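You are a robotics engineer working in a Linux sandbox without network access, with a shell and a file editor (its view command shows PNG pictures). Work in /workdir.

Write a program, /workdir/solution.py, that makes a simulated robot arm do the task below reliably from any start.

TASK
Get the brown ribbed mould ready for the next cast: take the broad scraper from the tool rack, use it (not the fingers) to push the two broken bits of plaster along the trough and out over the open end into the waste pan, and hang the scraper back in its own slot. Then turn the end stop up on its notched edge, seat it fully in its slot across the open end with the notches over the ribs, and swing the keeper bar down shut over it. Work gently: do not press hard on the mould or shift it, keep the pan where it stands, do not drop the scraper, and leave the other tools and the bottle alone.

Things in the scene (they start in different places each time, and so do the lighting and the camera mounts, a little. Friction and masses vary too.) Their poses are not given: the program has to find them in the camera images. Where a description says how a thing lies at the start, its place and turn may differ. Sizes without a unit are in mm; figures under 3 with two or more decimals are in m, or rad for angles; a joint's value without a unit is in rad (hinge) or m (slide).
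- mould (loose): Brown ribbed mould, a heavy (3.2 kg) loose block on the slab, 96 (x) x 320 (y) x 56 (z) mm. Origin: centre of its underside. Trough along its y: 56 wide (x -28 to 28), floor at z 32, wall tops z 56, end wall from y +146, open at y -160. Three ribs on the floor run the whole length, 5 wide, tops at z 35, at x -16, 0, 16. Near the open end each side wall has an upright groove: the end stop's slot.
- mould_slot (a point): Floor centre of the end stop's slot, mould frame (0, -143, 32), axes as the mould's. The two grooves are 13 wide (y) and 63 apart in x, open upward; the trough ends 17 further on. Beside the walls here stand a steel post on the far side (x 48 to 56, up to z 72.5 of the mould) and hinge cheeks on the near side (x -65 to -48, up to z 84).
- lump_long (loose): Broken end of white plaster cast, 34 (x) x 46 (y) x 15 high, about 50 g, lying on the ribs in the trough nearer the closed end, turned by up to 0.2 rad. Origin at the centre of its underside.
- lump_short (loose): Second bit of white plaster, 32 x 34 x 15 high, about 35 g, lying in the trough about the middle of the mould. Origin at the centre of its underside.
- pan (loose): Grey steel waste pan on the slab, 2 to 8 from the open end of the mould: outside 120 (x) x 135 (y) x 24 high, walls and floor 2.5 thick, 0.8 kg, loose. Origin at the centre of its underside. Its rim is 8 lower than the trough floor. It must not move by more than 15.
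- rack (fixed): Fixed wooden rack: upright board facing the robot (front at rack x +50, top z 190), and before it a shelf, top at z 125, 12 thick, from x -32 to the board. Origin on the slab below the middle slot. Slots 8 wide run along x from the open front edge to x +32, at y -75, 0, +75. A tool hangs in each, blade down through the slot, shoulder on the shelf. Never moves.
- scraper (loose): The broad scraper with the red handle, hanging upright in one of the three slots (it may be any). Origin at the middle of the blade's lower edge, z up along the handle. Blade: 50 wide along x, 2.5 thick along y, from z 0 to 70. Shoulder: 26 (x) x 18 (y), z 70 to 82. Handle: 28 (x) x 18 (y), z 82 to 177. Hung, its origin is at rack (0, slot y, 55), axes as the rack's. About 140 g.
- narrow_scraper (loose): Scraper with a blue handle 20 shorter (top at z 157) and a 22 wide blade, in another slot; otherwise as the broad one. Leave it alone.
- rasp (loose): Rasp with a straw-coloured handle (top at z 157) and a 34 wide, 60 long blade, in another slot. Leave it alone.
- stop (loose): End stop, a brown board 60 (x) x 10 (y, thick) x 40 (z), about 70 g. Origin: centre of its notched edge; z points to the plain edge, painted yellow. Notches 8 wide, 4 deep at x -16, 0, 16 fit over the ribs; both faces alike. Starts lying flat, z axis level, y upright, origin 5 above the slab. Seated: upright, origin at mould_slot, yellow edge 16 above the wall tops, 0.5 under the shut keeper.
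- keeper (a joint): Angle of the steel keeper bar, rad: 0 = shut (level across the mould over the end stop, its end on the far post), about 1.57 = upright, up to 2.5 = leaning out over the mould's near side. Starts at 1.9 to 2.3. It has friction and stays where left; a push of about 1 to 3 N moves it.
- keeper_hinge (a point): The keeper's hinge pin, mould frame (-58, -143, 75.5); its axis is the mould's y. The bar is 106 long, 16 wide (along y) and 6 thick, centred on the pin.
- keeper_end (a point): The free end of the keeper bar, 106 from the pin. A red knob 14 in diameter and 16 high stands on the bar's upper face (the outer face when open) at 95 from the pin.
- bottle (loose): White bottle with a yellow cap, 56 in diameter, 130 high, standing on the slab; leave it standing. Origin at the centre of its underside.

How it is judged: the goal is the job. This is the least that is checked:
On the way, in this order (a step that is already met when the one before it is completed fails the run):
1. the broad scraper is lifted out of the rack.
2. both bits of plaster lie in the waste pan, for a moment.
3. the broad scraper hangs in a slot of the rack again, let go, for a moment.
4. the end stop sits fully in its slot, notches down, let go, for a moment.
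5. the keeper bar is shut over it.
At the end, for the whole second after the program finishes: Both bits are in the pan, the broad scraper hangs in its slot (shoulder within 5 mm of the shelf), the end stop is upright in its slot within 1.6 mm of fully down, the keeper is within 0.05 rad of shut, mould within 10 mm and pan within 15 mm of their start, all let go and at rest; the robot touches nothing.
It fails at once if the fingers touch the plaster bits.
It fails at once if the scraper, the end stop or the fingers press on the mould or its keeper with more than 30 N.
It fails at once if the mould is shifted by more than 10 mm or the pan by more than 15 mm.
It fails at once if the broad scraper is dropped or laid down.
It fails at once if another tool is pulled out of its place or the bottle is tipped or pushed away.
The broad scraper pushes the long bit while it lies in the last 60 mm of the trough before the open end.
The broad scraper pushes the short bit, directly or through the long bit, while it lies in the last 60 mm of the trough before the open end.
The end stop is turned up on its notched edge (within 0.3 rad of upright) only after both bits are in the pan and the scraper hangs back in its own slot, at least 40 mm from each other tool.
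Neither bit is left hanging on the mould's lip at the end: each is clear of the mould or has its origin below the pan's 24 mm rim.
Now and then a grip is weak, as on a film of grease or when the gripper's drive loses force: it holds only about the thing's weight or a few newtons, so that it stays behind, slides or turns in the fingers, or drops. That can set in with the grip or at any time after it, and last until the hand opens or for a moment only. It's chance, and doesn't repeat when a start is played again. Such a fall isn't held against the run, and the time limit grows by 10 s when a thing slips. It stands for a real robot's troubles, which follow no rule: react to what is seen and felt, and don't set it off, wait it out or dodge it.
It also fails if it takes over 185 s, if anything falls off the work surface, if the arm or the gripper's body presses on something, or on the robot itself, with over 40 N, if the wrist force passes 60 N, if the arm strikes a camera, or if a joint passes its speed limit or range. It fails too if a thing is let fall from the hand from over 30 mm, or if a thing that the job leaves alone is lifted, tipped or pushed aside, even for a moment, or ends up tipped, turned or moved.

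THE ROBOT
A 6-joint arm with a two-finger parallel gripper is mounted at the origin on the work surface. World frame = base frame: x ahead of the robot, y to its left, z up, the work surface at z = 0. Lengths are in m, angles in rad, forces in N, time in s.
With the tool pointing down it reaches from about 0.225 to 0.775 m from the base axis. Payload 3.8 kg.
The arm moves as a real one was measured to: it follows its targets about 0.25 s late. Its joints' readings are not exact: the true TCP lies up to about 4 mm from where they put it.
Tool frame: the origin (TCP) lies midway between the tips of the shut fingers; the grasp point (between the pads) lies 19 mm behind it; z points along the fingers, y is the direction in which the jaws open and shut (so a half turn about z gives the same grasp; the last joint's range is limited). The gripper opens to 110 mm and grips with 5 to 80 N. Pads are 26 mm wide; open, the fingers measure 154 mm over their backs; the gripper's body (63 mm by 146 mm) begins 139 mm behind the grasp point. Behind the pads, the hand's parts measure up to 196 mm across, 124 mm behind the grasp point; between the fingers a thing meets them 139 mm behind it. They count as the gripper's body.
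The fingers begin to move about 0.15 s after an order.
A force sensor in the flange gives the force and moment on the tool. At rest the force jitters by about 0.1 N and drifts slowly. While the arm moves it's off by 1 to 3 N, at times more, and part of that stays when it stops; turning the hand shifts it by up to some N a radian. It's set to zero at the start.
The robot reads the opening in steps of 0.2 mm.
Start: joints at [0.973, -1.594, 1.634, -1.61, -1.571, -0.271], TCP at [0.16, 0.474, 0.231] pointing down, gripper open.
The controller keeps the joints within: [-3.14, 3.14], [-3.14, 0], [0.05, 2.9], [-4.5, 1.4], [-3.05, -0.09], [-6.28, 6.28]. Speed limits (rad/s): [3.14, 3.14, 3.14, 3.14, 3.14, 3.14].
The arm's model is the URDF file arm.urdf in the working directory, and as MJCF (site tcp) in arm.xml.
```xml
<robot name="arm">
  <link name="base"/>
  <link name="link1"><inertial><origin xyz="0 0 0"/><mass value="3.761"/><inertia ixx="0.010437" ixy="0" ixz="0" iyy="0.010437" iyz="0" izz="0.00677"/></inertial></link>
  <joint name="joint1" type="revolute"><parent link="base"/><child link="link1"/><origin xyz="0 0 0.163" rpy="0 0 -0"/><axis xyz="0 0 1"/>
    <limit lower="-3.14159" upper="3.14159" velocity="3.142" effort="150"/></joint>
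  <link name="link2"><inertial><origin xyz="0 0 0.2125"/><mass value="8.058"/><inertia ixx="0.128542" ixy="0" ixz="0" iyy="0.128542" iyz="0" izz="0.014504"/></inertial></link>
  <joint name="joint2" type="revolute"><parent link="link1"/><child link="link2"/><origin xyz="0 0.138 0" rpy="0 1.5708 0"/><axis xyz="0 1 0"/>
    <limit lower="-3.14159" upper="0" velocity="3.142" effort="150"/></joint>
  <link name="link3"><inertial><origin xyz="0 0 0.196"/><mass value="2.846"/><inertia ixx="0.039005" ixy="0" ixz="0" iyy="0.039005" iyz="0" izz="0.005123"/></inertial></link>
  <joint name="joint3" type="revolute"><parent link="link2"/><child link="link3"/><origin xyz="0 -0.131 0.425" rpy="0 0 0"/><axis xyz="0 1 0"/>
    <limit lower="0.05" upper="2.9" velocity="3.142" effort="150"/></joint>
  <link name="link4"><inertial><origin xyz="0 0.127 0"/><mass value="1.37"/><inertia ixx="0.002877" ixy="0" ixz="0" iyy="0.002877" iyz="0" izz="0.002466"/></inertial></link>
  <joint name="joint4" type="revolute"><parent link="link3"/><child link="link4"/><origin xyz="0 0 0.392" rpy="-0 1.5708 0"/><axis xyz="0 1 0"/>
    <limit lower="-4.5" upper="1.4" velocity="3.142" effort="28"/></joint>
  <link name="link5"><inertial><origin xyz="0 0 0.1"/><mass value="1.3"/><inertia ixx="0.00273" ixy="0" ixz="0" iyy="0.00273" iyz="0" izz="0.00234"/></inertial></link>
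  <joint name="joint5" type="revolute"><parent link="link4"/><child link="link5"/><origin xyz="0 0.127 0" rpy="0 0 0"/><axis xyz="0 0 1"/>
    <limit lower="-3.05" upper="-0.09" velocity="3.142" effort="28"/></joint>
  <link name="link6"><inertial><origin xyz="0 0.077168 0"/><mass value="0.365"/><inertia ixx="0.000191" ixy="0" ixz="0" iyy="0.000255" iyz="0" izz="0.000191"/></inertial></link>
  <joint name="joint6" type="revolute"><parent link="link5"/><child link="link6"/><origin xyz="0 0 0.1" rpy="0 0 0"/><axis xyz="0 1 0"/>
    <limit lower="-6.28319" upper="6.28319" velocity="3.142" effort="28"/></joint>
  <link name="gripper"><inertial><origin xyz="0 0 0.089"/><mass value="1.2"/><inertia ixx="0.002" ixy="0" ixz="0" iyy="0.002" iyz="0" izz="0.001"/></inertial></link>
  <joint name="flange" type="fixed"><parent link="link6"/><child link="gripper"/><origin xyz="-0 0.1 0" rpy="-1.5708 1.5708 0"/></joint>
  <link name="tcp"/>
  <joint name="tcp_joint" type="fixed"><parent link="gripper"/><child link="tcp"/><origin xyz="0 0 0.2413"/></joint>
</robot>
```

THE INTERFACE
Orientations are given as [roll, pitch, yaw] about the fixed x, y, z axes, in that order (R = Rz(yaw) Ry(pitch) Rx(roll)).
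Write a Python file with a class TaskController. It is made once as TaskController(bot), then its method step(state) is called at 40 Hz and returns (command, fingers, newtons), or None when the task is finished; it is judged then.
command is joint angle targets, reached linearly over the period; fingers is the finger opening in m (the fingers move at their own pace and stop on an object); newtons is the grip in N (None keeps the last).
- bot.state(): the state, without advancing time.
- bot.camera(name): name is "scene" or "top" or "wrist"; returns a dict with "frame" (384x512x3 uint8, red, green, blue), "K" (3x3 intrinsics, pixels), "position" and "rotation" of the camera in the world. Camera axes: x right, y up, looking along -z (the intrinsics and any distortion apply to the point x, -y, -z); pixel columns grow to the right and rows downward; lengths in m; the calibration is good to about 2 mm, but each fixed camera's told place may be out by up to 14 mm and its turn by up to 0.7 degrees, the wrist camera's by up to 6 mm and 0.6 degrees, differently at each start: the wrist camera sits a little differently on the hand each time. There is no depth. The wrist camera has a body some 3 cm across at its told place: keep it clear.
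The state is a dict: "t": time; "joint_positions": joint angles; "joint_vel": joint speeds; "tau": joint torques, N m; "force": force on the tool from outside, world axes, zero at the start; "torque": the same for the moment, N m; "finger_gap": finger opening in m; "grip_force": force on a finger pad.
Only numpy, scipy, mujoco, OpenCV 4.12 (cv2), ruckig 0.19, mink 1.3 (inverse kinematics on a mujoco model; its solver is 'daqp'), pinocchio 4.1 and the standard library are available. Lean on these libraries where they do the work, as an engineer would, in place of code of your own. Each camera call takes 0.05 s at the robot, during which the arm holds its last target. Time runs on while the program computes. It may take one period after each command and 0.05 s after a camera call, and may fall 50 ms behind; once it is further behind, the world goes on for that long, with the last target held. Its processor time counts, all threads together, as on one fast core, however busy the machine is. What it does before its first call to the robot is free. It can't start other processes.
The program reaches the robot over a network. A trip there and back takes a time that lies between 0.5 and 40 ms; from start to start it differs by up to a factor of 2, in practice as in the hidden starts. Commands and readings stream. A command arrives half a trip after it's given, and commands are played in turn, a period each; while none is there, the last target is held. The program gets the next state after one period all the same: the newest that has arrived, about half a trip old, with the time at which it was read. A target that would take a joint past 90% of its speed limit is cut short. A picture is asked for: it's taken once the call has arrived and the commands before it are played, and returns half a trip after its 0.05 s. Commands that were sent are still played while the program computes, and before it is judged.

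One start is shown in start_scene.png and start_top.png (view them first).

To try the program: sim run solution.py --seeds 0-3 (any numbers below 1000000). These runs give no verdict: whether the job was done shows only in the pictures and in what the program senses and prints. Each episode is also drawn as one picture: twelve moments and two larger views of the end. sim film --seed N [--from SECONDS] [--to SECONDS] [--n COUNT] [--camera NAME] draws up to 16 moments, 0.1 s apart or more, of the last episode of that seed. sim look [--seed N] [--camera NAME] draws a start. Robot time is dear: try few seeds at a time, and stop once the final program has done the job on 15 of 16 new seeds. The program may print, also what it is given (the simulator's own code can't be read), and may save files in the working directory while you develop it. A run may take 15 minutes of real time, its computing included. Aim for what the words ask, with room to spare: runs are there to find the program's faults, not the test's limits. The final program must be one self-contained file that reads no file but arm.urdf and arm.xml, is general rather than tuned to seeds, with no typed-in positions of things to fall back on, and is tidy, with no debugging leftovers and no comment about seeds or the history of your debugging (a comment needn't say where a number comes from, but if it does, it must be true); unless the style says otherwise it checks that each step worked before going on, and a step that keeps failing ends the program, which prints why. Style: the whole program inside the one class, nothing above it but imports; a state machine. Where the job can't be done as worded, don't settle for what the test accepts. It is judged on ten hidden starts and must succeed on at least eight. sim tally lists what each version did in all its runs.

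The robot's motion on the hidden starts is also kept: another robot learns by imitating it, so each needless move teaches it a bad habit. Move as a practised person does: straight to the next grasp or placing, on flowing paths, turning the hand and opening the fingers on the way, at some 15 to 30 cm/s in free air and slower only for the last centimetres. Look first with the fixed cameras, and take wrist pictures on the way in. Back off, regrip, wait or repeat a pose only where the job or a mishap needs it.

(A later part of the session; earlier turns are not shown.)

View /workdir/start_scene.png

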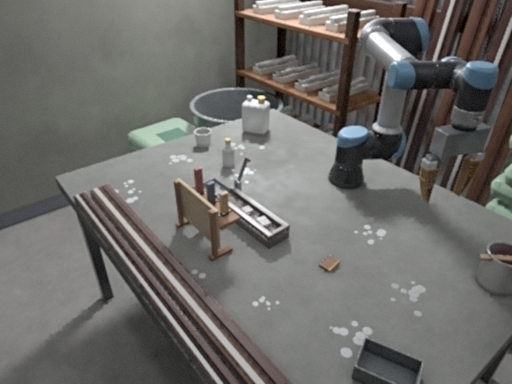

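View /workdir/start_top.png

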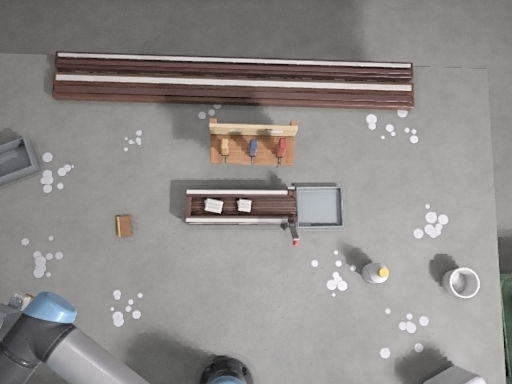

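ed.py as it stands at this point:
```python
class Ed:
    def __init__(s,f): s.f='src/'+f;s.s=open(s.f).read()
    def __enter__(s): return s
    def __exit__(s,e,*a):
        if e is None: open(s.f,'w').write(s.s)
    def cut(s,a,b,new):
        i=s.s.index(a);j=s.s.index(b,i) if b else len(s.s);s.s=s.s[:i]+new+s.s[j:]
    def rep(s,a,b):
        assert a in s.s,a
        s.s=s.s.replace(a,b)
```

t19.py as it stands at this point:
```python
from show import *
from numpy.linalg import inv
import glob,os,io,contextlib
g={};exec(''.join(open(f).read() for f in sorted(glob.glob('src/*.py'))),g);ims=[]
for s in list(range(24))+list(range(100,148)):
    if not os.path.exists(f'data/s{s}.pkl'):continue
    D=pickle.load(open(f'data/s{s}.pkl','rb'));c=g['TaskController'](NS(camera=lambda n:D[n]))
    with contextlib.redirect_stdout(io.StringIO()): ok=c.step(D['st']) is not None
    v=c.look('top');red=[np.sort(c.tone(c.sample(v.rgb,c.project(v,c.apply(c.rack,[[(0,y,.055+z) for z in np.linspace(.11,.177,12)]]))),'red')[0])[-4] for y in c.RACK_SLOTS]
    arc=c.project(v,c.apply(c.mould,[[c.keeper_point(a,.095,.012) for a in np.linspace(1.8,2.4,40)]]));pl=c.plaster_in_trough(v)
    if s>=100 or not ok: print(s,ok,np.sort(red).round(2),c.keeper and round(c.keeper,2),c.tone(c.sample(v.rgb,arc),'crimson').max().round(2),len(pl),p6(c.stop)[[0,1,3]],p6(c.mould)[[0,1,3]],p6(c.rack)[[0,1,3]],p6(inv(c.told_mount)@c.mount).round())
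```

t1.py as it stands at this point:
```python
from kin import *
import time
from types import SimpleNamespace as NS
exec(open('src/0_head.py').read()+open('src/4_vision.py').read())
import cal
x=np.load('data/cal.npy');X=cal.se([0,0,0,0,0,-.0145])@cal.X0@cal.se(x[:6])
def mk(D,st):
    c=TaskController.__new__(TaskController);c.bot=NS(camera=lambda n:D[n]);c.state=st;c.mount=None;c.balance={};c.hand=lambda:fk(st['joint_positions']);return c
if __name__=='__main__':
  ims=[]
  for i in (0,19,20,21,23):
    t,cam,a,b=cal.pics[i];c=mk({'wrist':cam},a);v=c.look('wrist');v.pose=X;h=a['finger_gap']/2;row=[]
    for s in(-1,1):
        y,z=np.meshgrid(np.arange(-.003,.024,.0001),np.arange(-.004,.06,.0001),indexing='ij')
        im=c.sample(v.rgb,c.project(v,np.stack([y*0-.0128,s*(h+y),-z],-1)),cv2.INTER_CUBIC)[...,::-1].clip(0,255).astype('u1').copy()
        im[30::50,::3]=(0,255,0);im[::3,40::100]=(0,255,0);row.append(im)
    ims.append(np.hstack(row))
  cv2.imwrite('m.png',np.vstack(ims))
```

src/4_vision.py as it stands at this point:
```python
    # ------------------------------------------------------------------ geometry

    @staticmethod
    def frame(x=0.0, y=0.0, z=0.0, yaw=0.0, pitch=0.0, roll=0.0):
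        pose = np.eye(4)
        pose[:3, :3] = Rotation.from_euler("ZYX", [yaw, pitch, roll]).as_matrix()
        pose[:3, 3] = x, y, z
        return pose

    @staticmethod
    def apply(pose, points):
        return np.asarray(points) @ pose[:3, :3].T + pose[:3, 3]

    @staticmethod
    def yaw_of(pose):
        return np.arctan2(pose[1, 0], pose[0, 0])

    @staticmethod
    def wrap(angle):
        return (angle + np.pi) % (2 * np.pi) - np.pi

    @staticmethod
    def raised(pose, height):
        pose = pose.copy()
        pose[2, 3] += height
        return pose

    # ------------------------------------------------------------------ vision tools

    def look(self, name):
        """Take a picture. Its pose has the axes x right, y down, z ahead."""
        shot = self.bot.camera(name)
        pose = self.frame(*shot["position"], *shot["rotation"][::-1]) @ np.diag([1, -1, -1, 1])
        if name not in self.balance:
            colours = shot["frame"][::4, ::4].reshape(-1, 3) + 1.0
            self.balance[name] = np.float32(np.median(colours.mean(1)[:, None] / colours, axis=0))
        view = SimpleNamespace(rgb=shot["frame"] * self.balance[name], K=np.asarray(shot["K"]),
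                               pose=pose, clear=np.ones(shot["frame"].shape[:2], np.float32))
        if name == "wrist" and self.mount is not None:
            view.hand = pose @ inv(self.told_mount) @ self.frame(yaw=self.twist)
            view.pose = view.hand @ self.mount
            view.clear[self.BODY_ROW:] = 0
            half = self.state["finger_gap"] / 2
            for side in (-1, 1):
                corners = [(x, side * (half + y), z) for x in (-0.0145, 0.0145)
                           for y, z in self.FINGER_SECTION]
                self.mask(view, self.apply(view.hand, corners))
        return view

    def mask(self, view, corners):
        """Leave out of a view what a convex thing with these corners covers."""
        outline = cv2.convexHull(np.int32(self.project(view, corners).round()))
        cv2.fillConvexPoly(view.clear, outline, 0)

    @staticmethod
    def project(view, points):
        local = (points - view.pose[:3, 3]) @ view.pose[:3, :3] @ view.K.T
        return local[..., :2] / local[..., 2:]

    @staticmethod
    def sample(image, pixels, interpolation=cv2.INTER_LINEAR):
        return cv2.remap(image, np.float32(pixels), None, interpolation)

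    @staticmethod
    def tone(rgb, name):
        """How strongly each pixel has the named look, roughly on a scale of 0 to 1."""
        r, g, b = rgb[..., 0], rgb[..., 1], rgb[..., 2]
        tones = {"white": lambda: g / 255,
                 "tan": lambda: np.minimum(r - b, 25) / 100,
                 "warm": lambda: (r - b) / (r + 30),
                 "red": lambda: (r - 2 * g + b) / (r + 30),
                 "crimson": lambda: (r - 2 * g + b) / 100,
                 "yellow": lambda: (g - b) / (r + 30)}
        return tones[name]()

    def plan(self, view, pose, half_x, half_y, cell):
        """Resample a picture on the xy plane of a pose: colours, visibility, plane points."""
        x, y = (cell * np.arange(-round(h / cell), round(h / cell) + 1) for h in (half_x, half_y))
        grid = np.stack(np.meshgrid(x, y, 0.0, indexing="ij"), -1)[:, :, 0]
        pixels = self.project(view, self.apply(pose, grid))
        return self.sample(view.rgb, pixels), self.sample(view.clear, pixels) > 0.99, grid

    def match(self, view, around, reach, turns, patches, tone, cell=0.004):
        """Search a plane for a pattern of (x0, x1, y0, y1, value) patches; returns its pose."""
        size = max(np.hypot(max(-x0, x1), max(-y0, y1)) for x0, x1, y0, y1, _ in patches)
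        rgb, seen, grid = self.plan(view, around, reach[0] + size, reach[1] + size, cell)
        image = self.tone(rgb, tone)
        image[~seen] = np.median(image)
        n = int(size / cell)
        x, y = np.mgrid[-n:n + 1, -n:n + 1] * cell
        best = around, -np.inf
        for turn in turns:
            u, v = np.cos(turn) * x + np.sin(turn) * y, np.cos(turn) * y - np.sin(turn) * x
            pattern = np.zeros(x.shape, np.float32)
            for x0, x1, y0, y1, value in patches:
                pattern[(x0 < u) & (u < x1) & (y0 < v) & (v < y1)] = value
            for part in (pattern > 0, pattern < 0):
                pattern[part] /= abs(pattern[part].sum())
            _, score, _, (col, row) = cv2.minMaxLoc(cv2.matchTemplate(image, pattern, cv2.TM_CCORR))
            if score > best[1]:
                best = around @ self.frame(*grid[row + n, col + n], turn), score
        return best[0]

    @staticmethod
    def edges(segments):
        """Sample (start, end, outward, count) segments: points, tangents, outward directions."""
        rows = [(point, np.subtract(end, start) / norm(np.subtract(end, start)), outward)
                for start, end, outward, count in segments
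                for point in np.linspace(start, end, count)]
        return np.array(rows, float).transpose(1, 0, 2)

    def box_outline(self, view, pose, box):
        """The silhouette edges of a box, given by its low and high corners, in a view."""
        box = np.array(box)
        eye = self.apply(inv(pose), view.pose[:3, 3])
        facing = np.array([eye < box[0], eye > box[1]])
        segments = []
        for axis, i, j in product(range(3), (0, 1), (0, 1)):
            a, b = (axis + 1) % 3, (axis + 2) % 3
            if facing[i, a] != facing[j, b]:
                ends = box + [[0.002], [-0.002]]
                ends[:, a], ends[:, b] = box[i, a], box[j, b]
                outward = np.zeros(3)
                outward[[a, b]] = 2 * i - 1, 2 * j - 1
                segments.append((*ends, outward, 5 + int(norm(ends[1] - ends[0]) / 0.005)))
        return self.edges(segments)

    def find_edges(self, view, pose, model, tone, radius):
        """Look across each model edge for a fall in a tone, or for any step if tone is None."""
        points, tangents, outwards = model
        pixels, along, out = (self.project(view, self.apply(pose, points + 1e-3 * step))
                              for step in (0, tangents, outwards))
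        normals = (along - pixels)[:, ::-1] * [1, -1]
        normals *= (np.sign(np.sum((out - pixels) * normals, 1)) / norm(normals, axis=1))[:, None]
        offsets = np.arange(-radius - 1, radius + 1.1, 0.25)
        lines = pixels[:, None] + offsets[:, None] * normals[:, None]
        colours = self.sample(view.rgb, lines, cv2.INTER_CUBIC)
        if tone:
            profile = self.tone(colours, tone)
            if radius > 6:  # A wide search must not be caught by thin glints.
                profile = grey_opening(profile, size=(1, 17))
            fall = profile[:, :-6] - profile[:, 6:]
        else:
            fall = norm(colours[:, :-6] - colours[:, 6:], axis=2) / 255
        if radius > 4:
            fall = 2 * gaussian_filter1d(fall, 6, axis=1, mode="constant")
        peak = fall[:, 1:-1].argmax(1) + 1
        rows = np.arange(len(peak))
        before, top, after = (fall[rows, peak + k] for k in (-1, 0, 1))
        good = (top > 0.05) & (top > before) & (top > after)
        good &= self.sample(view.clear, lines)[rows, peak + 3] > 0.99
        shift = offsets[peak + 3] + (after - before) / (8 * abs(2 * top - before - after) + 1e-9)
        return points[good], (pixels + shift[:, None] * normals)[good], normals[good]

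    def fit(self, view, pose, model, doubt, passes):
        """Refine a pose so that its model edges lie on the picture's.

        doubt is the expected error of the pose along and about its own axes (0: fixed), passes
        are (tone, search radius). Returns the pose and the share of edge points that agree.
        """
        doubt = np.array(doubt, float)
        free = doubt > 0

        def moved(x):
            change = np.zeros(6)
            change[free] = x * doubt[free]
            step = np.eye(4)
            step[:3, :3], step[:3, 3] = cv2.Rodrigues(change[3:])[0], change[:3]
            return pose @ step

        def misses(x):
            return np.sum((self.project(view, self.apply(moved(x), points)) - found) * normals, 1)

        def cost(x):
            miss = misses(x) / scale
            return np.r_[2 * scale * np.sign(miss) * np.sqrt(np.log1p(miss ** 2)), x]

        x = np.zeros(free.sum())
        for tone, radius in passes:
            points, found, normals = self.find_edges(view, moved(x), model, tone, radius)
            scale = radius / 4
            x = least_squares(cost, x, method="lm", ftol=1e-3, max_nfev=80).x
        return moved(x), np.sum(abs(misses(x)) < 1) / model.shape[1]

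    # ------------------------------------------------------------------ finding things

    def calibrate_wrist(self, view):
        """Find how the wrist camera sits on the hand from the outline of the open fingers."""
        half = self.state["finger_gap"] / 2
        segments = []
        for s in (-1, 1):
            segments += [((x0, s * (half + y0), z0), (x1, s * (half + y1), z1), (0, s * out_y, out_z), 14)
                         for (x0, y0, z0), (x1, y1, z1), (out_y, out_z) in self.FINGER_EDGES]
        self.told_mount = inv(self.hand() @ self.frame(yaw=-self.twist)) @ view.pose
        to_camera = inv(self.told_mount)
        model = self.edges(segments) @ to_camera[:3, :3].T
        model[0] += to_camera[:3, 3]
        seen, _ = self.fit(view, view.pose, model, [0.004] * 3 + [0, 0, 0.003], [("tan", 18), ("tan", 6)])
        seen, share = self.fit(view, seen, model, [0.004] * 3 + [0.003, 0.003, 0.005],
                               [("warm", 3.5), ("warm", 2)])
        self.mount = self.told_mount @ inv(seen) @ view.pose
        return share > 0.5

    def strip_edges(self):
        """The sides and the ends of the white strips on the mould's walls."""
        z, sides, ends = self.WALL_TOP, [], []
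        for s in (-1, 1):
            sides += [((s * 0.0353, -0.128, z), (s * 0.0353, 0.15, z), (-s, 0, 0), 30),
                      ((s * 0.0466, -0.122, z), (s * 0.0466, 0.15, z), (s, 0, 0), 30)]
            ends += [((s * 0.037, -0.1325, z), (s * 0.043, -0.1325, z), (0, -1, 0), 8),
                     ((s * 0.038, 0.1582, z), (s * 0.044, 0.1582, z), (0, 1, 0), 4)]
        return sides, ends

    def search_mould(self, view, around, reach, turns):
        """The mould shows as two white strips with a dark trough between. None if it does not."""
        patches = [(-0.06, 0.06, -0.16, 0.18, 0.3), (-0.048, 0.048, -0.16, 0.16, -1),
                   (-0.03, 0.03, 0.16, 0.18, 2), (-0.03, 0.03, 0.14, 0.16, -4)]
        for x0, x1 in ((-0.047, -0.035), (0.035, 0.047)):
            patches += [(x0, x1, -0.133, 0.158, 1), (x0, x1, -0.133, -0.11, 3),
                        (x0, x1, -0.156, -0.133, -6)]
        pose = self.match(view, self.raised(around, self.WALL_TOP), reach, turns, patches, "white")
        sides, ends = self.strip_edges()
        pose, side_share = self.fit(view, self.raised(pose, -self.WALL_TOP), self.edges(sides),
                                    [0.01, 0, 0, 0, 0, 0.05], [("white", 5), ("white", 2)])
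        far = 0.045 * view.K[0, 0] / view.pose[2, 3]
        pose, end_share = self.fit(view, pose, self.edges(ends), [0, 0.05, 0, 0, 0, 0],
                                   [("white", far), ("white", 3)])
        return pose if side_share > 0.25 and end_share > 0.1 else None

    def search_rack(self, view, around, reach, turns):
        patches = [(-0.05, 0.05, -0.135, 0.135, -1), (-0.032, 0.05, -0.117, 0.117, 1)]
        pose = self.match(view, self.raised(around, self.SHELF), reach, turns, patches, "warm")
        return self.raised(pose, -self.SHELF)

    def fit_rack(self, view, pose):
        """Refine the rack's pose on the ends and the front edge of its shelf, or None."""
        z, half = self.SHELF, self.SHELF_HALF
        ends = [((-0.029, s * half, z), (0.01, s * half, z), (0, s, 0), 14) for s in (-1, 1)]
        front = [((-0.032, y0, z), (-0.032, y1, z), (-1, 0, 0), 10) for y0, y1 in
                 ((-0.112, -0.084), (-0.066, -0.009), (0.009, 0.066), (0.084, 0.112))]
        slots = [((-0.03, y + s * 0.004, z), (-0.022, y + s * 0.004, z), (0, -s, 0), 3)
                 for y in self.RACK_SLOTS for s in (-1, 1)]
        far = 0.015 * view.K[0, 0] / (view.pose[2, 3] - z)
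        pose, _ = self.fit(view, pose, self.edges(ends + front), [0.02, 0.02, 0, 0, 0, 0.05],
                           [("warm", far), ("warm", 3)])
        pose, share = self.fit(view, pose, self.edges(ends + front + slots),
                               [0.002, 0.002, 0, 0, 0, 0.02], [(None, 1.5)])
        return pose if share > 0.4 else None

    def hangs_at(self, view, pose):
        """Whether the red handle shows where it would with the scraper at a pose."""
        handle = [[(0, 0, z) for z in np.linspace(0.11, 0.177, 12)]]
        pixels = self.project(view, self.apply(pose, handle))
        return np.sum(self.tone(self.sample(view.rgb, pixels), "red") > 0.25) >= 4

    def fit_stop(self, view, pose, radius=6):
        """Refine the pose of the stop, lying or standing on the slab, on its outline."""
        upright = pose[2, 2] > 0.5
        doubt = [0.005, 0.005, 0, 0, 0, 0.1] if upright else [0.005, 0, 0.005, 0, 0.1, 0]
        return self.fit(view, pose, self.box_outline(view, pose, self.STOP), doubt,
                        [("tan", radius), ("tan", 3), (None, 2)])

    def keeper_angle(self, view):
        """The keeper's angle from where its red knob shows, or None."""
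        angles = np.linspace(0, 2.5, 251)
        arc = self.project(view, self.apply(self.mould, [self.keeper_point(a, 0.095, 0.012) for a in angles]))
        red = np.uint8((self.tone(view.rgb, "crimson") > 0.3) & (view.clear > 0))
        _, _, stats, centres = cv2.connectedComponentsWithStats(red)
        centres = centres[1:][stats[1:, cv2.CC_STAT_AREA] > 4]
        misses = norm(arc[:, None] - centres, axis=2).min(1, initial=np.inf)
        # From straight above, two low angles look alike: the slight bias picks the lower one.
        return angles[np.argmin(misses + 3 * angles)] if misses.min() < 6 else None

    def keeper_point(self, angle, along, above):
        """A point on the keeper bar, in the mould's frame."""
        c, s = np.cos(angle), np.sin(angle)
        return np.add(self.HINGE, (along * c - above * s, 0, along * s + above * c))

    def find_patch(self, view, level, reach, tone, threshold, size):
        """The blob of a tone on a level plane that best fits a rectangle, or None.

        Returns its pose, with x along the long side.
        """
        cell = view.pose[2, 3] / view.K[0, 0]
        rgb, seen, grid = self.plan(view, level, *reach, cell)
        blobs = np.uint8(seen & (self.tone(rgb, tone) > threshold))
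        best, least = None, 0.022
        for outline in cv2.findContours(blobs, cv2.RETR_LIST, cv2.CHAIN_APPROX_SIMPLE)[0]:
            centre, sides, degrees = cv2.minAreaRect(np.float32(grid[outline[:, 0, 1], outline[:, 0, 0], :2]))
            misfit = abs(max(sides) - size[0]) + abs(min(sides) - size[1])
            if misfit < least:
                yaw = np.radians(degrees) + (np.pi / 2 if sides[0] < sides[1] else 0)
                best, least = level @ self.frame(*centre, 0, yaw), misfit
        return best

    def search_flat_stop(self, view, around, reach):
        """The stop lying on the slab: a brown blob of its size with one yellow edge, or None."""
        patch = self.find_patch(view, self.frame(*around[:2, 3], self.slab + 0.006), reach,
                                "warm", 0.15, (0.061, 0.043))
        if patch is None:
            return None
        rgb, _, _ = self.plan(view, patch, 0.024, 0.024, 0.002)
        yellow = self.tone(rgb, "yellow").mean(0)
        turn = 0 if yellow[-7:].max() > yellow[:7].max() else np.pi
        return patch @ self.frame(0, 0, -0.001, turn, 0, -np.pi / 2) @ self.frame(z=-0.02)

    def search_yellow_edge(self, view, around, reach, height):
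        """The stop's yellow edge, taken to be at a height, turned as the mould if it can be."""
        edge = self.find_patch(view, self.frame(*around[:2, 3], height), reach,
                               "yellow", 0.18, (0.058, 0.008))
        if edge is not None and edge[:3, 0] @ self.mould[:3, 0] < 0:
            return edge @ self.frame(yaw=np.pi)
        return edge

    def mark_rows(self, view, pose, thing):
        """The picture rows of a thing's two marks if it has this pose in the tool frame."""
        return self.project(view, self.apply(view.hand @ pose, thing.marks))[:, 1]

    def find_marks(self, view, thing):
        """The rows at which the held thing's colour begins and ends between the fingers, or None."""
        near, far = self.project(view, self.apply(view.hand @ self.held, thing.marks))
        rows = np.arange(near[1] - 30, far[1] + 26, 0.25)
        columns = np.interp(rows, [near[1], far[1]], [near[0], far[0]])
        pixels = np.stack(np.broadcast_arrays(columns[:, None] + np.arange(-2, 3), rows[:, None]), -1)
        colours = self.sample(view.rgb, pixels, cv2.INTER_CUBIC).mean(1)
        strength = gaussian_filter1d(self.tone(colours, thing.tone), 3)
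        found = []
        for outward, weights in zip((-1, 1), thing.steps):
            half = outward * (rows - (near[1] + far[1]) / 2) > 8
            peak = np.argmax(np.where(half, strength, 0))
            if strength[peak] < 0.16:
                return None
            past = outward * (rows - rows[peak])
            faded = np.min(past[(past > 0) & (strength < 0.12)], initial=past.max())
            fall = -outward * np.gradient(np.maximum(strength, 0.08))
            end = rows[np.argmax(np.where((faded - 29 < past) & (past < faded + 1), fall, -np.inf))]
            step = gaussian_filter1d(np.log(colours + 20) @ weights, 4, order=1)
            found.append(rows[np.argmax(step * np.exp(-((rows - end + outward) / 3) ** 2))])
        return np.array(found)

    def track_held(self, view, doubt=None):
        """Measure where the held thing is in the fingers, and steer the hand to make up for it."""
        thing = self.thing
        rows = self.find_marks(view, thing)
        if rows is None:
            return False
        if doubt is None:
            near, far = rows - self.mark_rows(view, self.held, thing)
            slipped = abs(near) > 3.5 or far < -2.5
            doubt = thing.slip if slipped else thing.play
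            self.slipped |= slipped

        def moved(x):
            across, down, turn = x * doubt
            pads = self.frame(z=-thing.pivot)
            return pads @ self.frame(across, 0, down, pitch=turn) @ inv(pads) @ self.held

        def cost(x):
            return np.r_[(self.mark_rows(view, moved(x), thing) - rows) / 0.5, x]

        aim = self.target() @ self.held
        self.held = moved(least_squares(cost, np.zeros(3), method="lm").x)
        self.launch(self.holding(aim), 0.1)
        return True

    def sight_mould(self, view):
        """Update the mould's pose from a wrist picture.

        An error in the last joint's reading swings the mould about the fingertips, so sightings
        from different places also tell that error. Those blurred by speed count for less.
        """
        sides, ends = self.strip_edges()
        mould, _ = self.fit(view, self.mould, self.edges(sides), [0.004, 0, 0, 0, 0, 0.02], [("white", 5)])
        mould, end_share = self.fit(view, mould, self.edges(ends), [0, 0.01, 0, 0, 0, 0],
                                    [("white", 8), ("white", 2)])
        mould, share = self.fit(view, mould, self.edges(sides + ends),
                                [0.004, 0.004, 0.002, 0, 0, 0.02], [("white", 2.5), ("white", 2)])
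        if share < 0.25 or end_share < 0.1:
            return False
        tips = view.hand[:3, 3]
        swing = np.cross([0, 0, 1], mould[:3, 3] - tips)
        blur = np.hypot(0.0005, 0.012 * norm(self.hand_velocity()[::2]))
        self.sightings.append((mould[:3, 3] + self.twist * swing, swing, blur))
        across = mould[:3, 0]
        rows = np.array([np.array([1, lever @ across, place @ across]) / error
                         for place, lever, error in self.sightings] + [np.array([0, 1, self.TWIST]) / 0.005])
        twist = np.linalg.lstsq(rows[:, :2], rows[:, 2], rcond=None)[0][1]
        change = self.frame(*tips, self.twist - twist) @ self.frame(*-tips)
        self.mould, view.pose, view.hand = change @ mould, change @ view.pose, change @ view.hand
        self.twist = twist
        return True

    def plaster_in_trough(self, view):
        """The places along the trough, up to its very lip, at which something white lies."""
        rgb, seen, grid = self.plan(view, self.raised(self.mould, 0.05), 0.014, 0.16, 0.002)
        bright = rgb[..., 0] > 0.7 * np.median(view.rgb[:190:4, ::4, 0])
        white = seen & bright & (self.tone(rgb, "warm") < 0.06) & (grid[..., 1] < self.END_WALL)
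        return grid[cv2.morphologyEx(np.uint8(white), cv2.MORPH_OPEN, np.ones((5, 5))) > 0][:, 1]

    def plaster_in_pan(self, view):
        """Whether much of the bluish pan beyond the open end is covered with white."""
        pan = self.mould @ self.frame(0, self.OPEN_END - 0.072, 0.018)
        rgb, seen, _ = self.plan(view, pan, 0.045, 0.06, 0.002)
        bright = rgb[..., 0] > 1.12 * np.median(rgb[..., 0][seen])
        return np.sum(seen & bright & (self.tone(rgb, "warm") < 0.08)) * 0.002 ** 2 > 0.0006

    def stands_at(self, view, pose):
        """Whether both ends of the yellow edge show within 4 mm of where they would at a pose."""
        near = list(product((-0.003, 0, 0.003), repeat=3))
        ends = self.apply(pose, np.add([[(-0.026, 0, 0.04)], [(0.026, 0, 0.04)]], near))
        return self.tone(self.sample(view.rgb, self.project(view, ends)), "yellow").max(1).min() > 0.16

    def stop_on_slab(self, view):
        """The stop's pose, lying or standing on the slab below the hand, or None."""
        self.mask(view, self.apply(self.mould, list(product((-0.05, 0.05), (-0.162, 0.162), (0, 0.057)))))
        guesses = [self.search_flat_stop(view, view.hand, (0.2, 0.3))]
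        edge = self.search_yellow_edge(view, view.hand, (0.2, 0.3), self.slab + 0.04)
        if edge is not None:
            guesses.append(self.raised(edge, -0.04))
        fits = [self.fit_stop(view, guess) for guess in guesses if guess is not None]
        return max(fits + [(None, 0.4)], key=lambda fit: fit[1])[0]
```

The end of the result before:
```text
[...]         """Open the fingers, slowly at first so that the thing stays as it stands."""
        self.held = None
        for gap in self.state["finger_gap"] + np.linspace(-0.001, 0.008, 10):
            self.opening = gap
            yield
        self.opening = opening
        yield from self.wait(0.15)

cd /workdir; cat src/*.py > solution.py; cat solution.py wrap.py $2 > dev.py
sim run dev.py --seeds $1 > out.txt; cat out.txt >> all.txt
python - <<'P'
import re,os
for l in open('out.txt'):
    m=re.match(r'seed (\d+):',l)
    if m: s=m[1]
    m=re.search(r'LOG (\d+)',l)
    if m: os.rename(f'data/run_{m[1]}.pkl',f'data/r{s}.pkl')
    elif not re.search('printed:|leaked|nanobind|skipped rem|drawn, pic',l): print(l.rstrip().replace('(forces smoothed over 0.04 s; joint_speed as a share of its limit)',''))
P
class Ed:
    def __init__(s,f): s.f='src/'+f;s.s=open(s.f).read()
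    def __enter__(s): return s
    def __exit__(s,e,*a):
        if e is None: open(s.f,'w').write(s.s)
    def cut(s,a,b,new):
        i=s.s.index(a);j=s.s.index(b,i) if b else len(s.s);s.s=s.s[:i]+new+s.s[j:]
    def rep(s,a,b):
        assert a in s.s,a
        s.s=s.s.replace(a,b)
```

```bash
cd /workdir && python - <<'P'
from ed import Ed
with Ed('4_vision.py') as e:
    e.rep('''        for outline in cv2.findContours(blobs, cv2.RETR_LIST, cv2.CHAIN_APPROX_SIMPLE)[0]:
''','''        outlines, nesting = cv2.findContours(blobs, cv2.RETR_CCOMP, cv2.CHAIN_APPROX_SIMPLE)
        for index, outline in enumerate(outlines):
''')
    e.rep('''            if misfit < least:
''','''            hole = nesting[0, index, 3] >= 0
            if misfit < least and not hole:
''')
    e.rep('''"red") > 0.25) >= 4''','''"red") > 0.22) >= 4''')
    e.rep('''        red = np.uint8((self.tone(view.rgb, "crimson") > 0.3) & (view.clear > 0))
        _, _, stats, centres = cv2.connectedComponentsWithStats(red)
        centres = centres[1:][stats[1:, cv2.CC_STAT_AREA] > 4]
''','''        crimson = self.tone(view.rgb, "crimson") * view.clear
        threshold = np.clip(0.6 * self.sample(crimson, arc[None]).max(), 0.16, 0.3)
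        _, _, stats, centres = cv2.connectedComponentsWithStats(np.uint8(crimson > threshold))
        centres = centres[1:][stats[1:, cv2.CC_STAT_AREA] > 3]
''')
    e.rep('''        yellow = self.tone(rgb, "yellow").mean(0)
''','''        yellow = self.tone(rgb, "yellow").mean(0)
        print("Y", yellow[-7:].max().round(2), yellow[:7].max().round(2), np.median(yellow).round(2), file=__import__("sys").stderr)
''')
P
python t19.py 2>&1| grep -v leak
```

```text
Y 0.18 0.12 0.13
Y 0.18 0.1 0.11
Y 0.1 0.15 0.11
Y 0.18 0.1 0.11
Y 0.11 0.19 0.13
Y 0.12 0.16 0.13
Y 0.08 0.15 0.09
Y 0.11 0.17 0.11
Y 0.11 0.19 0.11
Y 0.17 0.11 0.12
Y 0.16 0.09 0.1
Y 0.18 0.1 0.11
Y 0.1 0.17 0.11
Y 0.15 0.09 0.1
Y 0.19 0.12 0.13
Y 0.09 0.15 0.1
Y 0.18 0.1 0.11
Y 0.1 0.16 0.1
Y 0.18 0.1 0.12
Y 0.09 0.14 0.1
Y 0.09 0.16 0.1
Y 0.15 0.08 0.09
Y 0.13 0.08 0.09
Y 0.18 0.11 0.12
Y 0.12 0.07 0.08
Y 0.18 0.12 0.13
Y 0.1 0.15 0.12
Y 0.16 0.1 0.11
Y 0.08 0.15 0.1
Y 0.11 0.16 0.12
Y 0.11 0.15 0.12
Y 0.09 0.16 0.1
Y 0.09 0.15 0.09
Y 0.1 0.16 0.11
Y 0.11 0.17 0.12
Y 0.09 0.17 0.1
Y 0.09 0.17 0.1
Y 0.15 0.1 0.11
Y 0.12 0.17 0.12
Y 0.19 0.1 0.11
Y 0.16 0.09 0.1
Y 0.09 0.17 0.1
Y 0.18 0.1 0.11
Y 0.16 0.1 0.11
Y 0.11 0.17 0.13
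Y 0.07 0.12 0.07
Y 0.12 0.16 0.13
Y 0.18 0.11 0.12
Y 0.17 0.11 0.12
Y 0.15 0.09 0.1
Y 0.17 0.1 0.11
Y 0.18 0.11 0.12
Y 0.17 0.11 0.12
Y 0.1 0.17 0.11
Y 0.11 0.17 0.12
Y 0.17 0.12 0.13
Y 0.09 0.15 0.1
Y 0.03 0.03 0.03
Y 0.16 0.1 0.12
Y 0.14 0.09 0.09
Y 0.11 0.17 0.12
Y 0.17 0.11 0.12
Y 0.15 0.08 0.09
Y 0.15 0.09 0.1
Y 0.18 0.1 0.11
Y 0.1 0.13 0.1
Y 0.09 0.15 0.1
Y 0.08 0.14 0.09
Y 0.17 0.1 0.11
Y 0.17 0.1 0.11
Y 0.08 0.14 0.09
Y 0.17 0.1 0.11
100 True [-0.04  0.13  0.34] 2.33 0.27 661 [461.7 249.3 380.5] [537.7  -1.2 -95.1] [656.3  26.9  -1.5] [-1. -3. -0. -8.  1. -1.]
101 True [-0.05  0.12  0.38] 2.08 0.58 617 [401.2 308.6 540.4] [502.4 -10.4  53.7] [658.1 -51.7   1.8] [-0. -2.  1.  5. -2.  3.]
102 True [-0.04  0.1   0.32] 2.34 0.33 663 [ 473.   391.8 -165.1] [531.6  58.1 -47.8] [618.2 -55.6  -9.2] [ 1.  4. -5.  1. -5. -0.]
103 True [-0.07  0.1   0.37] 2.02 0.67 650 [519.5 354.2  99.7] [502.2 -48.5 -75.2] [614.9   6.2   0.3] [-4. -2. -2. -3.  0.  1.]
104 True [-0.02  0.16  0.39] 2.05 0.65 664 [ 466.5  348.7 -291.5] [497.3  64.4  38.6] [618.   60.   -8.6] [ 2. -3.  0. -1. -4. -3.]
105 True [-0.06  0.1   0.37] 2.11 0.7 639 [477.8 327.7  -0. ] [562.1  74.4  18. ] [690.2  37.5 -22.8] [-6.  1.  1.  9.  1.  0.]
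106 True [-0.06  0.12  0.35] 2.22 0.65 637 [ 508.   422.  -404.9] [534.4 -35.8 -39.2] [656.  -27.1  -9.6] [-1.  1.  2.  0.  4.  0.]
107 True [-0.06  0.11  0.36] 2.03 0.47 637 [ 423.1  289.1 -674.7] [510.3 -52.   83.5] [ 630.3 -122.8   -3.5] [-2.  0. -3.  8.  4. -5.]
108 True [-0.06  0.11  0.37] 2.05 0.68 647 [ 509.2  279.6 -463.6] [526.8  -2.9 -31.7] [605.1 -10.2   0.9] [-0. -3. -5. -5.  1. -2.]
109 True [-0.02  0.15  0.41] 2.33 0.55 649 [ 483.3  298.8 -321.7] [556.7  38.5 -82.3] [661.1 -86.8  11.2] [-6.  1.  1. -9. -2. -3.]
110 True [-0.05  0.11  0.37] 2.08 0.62 598 [ 433.9  272.2 -380.5] [483.8  18.2  35.3] [603.3 -31.7 -17.2] [-1. -4.  2.  0.  1. -2.]
111 True [-0.02  0.14  0.38] 2.03 0.62 659 [ 474.8  336.4 -291.5] [508.5 -47.4   0.2] [650.   20.  -30.1] [-1. -2. -0.  7.  0. -4.]
112 True [-0.05  0.13  0.37] 2.0 0.64 646 [ 514.4  350.7 -785.4] [ 526.7   28.2 -179.1] [643.4  79.2  -1. ] [-4.  1.  1.  4. -0. -1.]
113 True [-0.04  0.12  0.36] 2.26 0.6 625 [506.6 339.8 110.7] [553.3 -80.2  -3.9] [639.1 -93.2  -2.5] [ 0.  5.  1. -4. -8. -1.]
114 True [-0.08  0.11  0.37] 2.28 0.5 648 [ 468.1  299.4 -141.9] [507.7 -66.5  75.6] [629.3 -31.4  11. ] [-0. -1. -4.  2.  0. -2.]
115 True [-0.05  0.11  0.37] 2.18 0.56 626 [421.6 387.7 463.6] [507.6  10.6 181. ] [653.6  -7.9 -21.2] [-1.  3. -6. -2.  4. -9.]
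116 True [-0.05  0.1   0.34] 2.31 0.56 669 [527.1 318.8 110.7] [496.6  60.  143.7] [620.3 -17.    2.7] [ 3.  5.  0. -6. -2. -4.]
117 True [-0.04  0.14  0.37] 2.2 0.49 633 [ 499.9  284.4 -674.7] [498.7 -75.  -84.6] [602.6   3.  -29.7] [-0.  4. -5. -2. -4. -1.]
118 True [-0.02  0.15  0.4 ] 2.12 0.66 641 [460.9 338.9 519.1] [527.   54.8   0.9] [679.5  46.2 -22.7] [ 1.  2. -2. -7.  1.  5.]
119 True [-0.03  0.12  0.39] 1.96 0.71 637 [394.7 376.1 110.7] [526.4  21.4 -55.1] [619.6 -91.2 -20.9] [-2. -5.  0. -8.  0.  6.]
120 True [-0.05  0.11  0.37] 2.13 0.57 595 [ 488.6  391.  -245. ] [ 597.2 -107.9   13.2] [ 674.7 -106.7    0.1] [ 2.  1. -2. -5.  2. -5.]
121 True [-0.03  0.15  0.36] 2.21 0.34 649 [ 428.8  349.1 -785.4] [571.5 -34.    3.8] [683.3  23.   -6.3] [-4.  3.  2.  4.  1. -1.]
122 True [-0.05  0.09  0.31] 2.0 0.55 628 [500.  385.7  -0. ] [544.8  -6.8 -83.4] [ 625.7 -143.2   -3.8] [-2. -0. -4. -6.  4. -1.]
123 True [-0.06  0.12  0.37] 2.33 0.68 682 [523.9 352.6 674.7] [541.7 -39.1 -33. ] [632.8  53.1  12.6] [ 1. -1.  2.  5. -4.  0.]
124 True [-0.02  0.15  0.39] 2.21 0.62 653 [521.8 409.1 463.6] [543.3  -7.5  82.2] [ 656.8 -155.     2.2] [-0. -3. -3.  7. -2. -6.]
125 True [-0.05  0.11  0.34] 2.02 0.5 674 [503.  303.7 519.1] [ 544.4   11.6 -149.8] [634.8 -38.    2.2] [-3.  1.  0. -2.  4.  3.]
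126 True [-0.07  0.1   0.31] 1.95 0.68 644 [523.3 346.2 266.3] [478.8  32.6 172.9] [628.3 -48.7   3.7] [ 3. -1. -1.  2. -6. -5.]
127 True [-0.07  0.09  0.35] 2.2 0.62 668 [466.4 276.6 321.8] [525.7 -16.7 169.2] [678.2 -90.6 -11.8] [ 1. -0. -3.  4.  4. -0.]
128 True [-0.08  0.1   0.34] 2.36 0.42 642 [515.3 336.3 463.6] [543.3 -26.8 -23.1] [685.5 -46.6 -14.2] [-5.  4.  1. -6.  5. -2.]
129 True [-0.04  0.12  0.35] 2.26 0.5 636 [ 419.4  332.2 -588. ] [513.5 -55.2 166.6] [626.6 -75.   13. ] [ 2. -1. -3. -2.  2.  3.]
130 True [-0.03  0.12  0.34] 2.11 0.6 622 [ 400.7  376.  -165.1] [495.3 -58.1 -53.2] [607.9  -8.7 -15.5] [-5. -2. -2.  7. -3. -2.]
131 True [-0.06  0.11  0.37] 2.3 0.49 632 [394.1 305.7 321.8] [ 523.4    1.7 -148. ] [642.3 -45.3  -2.8] [ 2.  3. -1.  4. -0. -5.]
132 True [-0.04  0.15  0.38] 2.25 0.59 653 [ 525.5  349.5 -321.8] [562.3  53.2  95.7] [690.    4.4 -19.6] [-4.  1.  2. -2.  4.  3.]
133 True [-0.05  0.12  0.32] 2.26 0.52 672 [ 551.9  100.3 2966.9] [540.8  46.2  26.3] [ 659.7 -153.4  -26.1] [-1.  2.  3. -5.  2. -8.]
134 True [-0.07  0.1   0.38] 2.03 0.63 646 [497.  287.4   0. ] [486.7 -43.4 -13.5] [601.9 -99.6  -6.1] [ 4.  4. -2. -6. -0. -2.]
135 True [-0.03  0.15  0.37] 2.34 0.56 660 [513.9 413.7 245. ] [475.5 -80.5  84.1] [678.8 -95.1  -8.7] [ 1.  1. -6.  2.  2.  4.]
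136 True [-0.05  0.11  0.34] 2.24 0.5 635 [ 512.7  378.9 -245. ] [532.8 -81.5 -26.1] [633.2 -17.5   5.2] [ 4.  3. -3. -0.  5.  0.]
137 True [-0.05  0.12  0.37] 2.2 0.51 630 [436.  292.1 588. ] [507.7  -4.9  53.9] [591.3  31.1 -19.4] [-2.  6.  1. -2. -3. -2.]
138 True [-0.04  0.13  0.31] 2.03 0.51 658 [495.8 319.4 620.2] [545.2  28.9  81.9] [707.8  45.4   2.8] [ 6.  2.  0. -1.  8. -3.]
139 True [-0.06  0.1   0.31] 2.19 0.54 621 [514.  346.2 588. ] [ 519.   -32.5 -108. ] [ 654.  -142.6    6.4] [ 2. -3.  1. -3. -8.  1.]
140 True [-0.03  0.15  0.38] 1.94 0.73 633 [450.8 356.8 588. ] [559.8 -36.  -74.9] [ 658.9 -104.    10.6] [ 1.  0.  2.  3. -0. -1.]
141 True [-0.04  0.14  0.41] 2.0 0.65 639 [434.6 309.8 -99.7] [511.2  82.5  17.9] [619.2  -8.9 -23.9] [-2. -3.  2. -1.  0.  6.]
142 True [-0.04  0.15  0.38] 2.28 0.52 647 [ 508.6  297.8 -141.9] [485.3 -58.3 149.5] [ 679.1 -103.3  -16.8] [-3. -3. -0.  3.  4.  3.]
143 True [-0.05  0.1   0.29] 2.21 0.42 655 [ 485.6  390.2 -197.4] [511.3  18.5  17.7] [ 609.6 -111.7   -4. ] [-2.  1. -5.  4.  2.  5.]
144 True [-0.04  0.13  0.34] 2.26 0.46 654 [466.3 371.6 321.7] [ 512.3  -49.2 -143.5] [668.   13.    4.9] [ 1.  2. -6. -7. -2. -7.]
145 True [-0.04  0.12  0.37] 2.16 0.61 656 [476.6 287.9 165.1] [530.6  33.1 -76.7] [618.4 -10.  -15.4] [-1. -3.  3.  2. -0.  5.]
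146 True [-0.03  0.15  0.35] 2.18 0.52 658 [414.6 357.6  -0. ] [552.3  -3.3 -81.5] [649.9 -80.7   9.3] [ -6.  -2.  -2. -10.  -3.   0.]
147 True [-0.05  0.14  0.39] 1.93 0.64 667 [438.3 265.8 463.6] [495.   34.6  92.4] [654.  -88.7   3.1] [-1.  2. -6.  7. -0.  2.]
```

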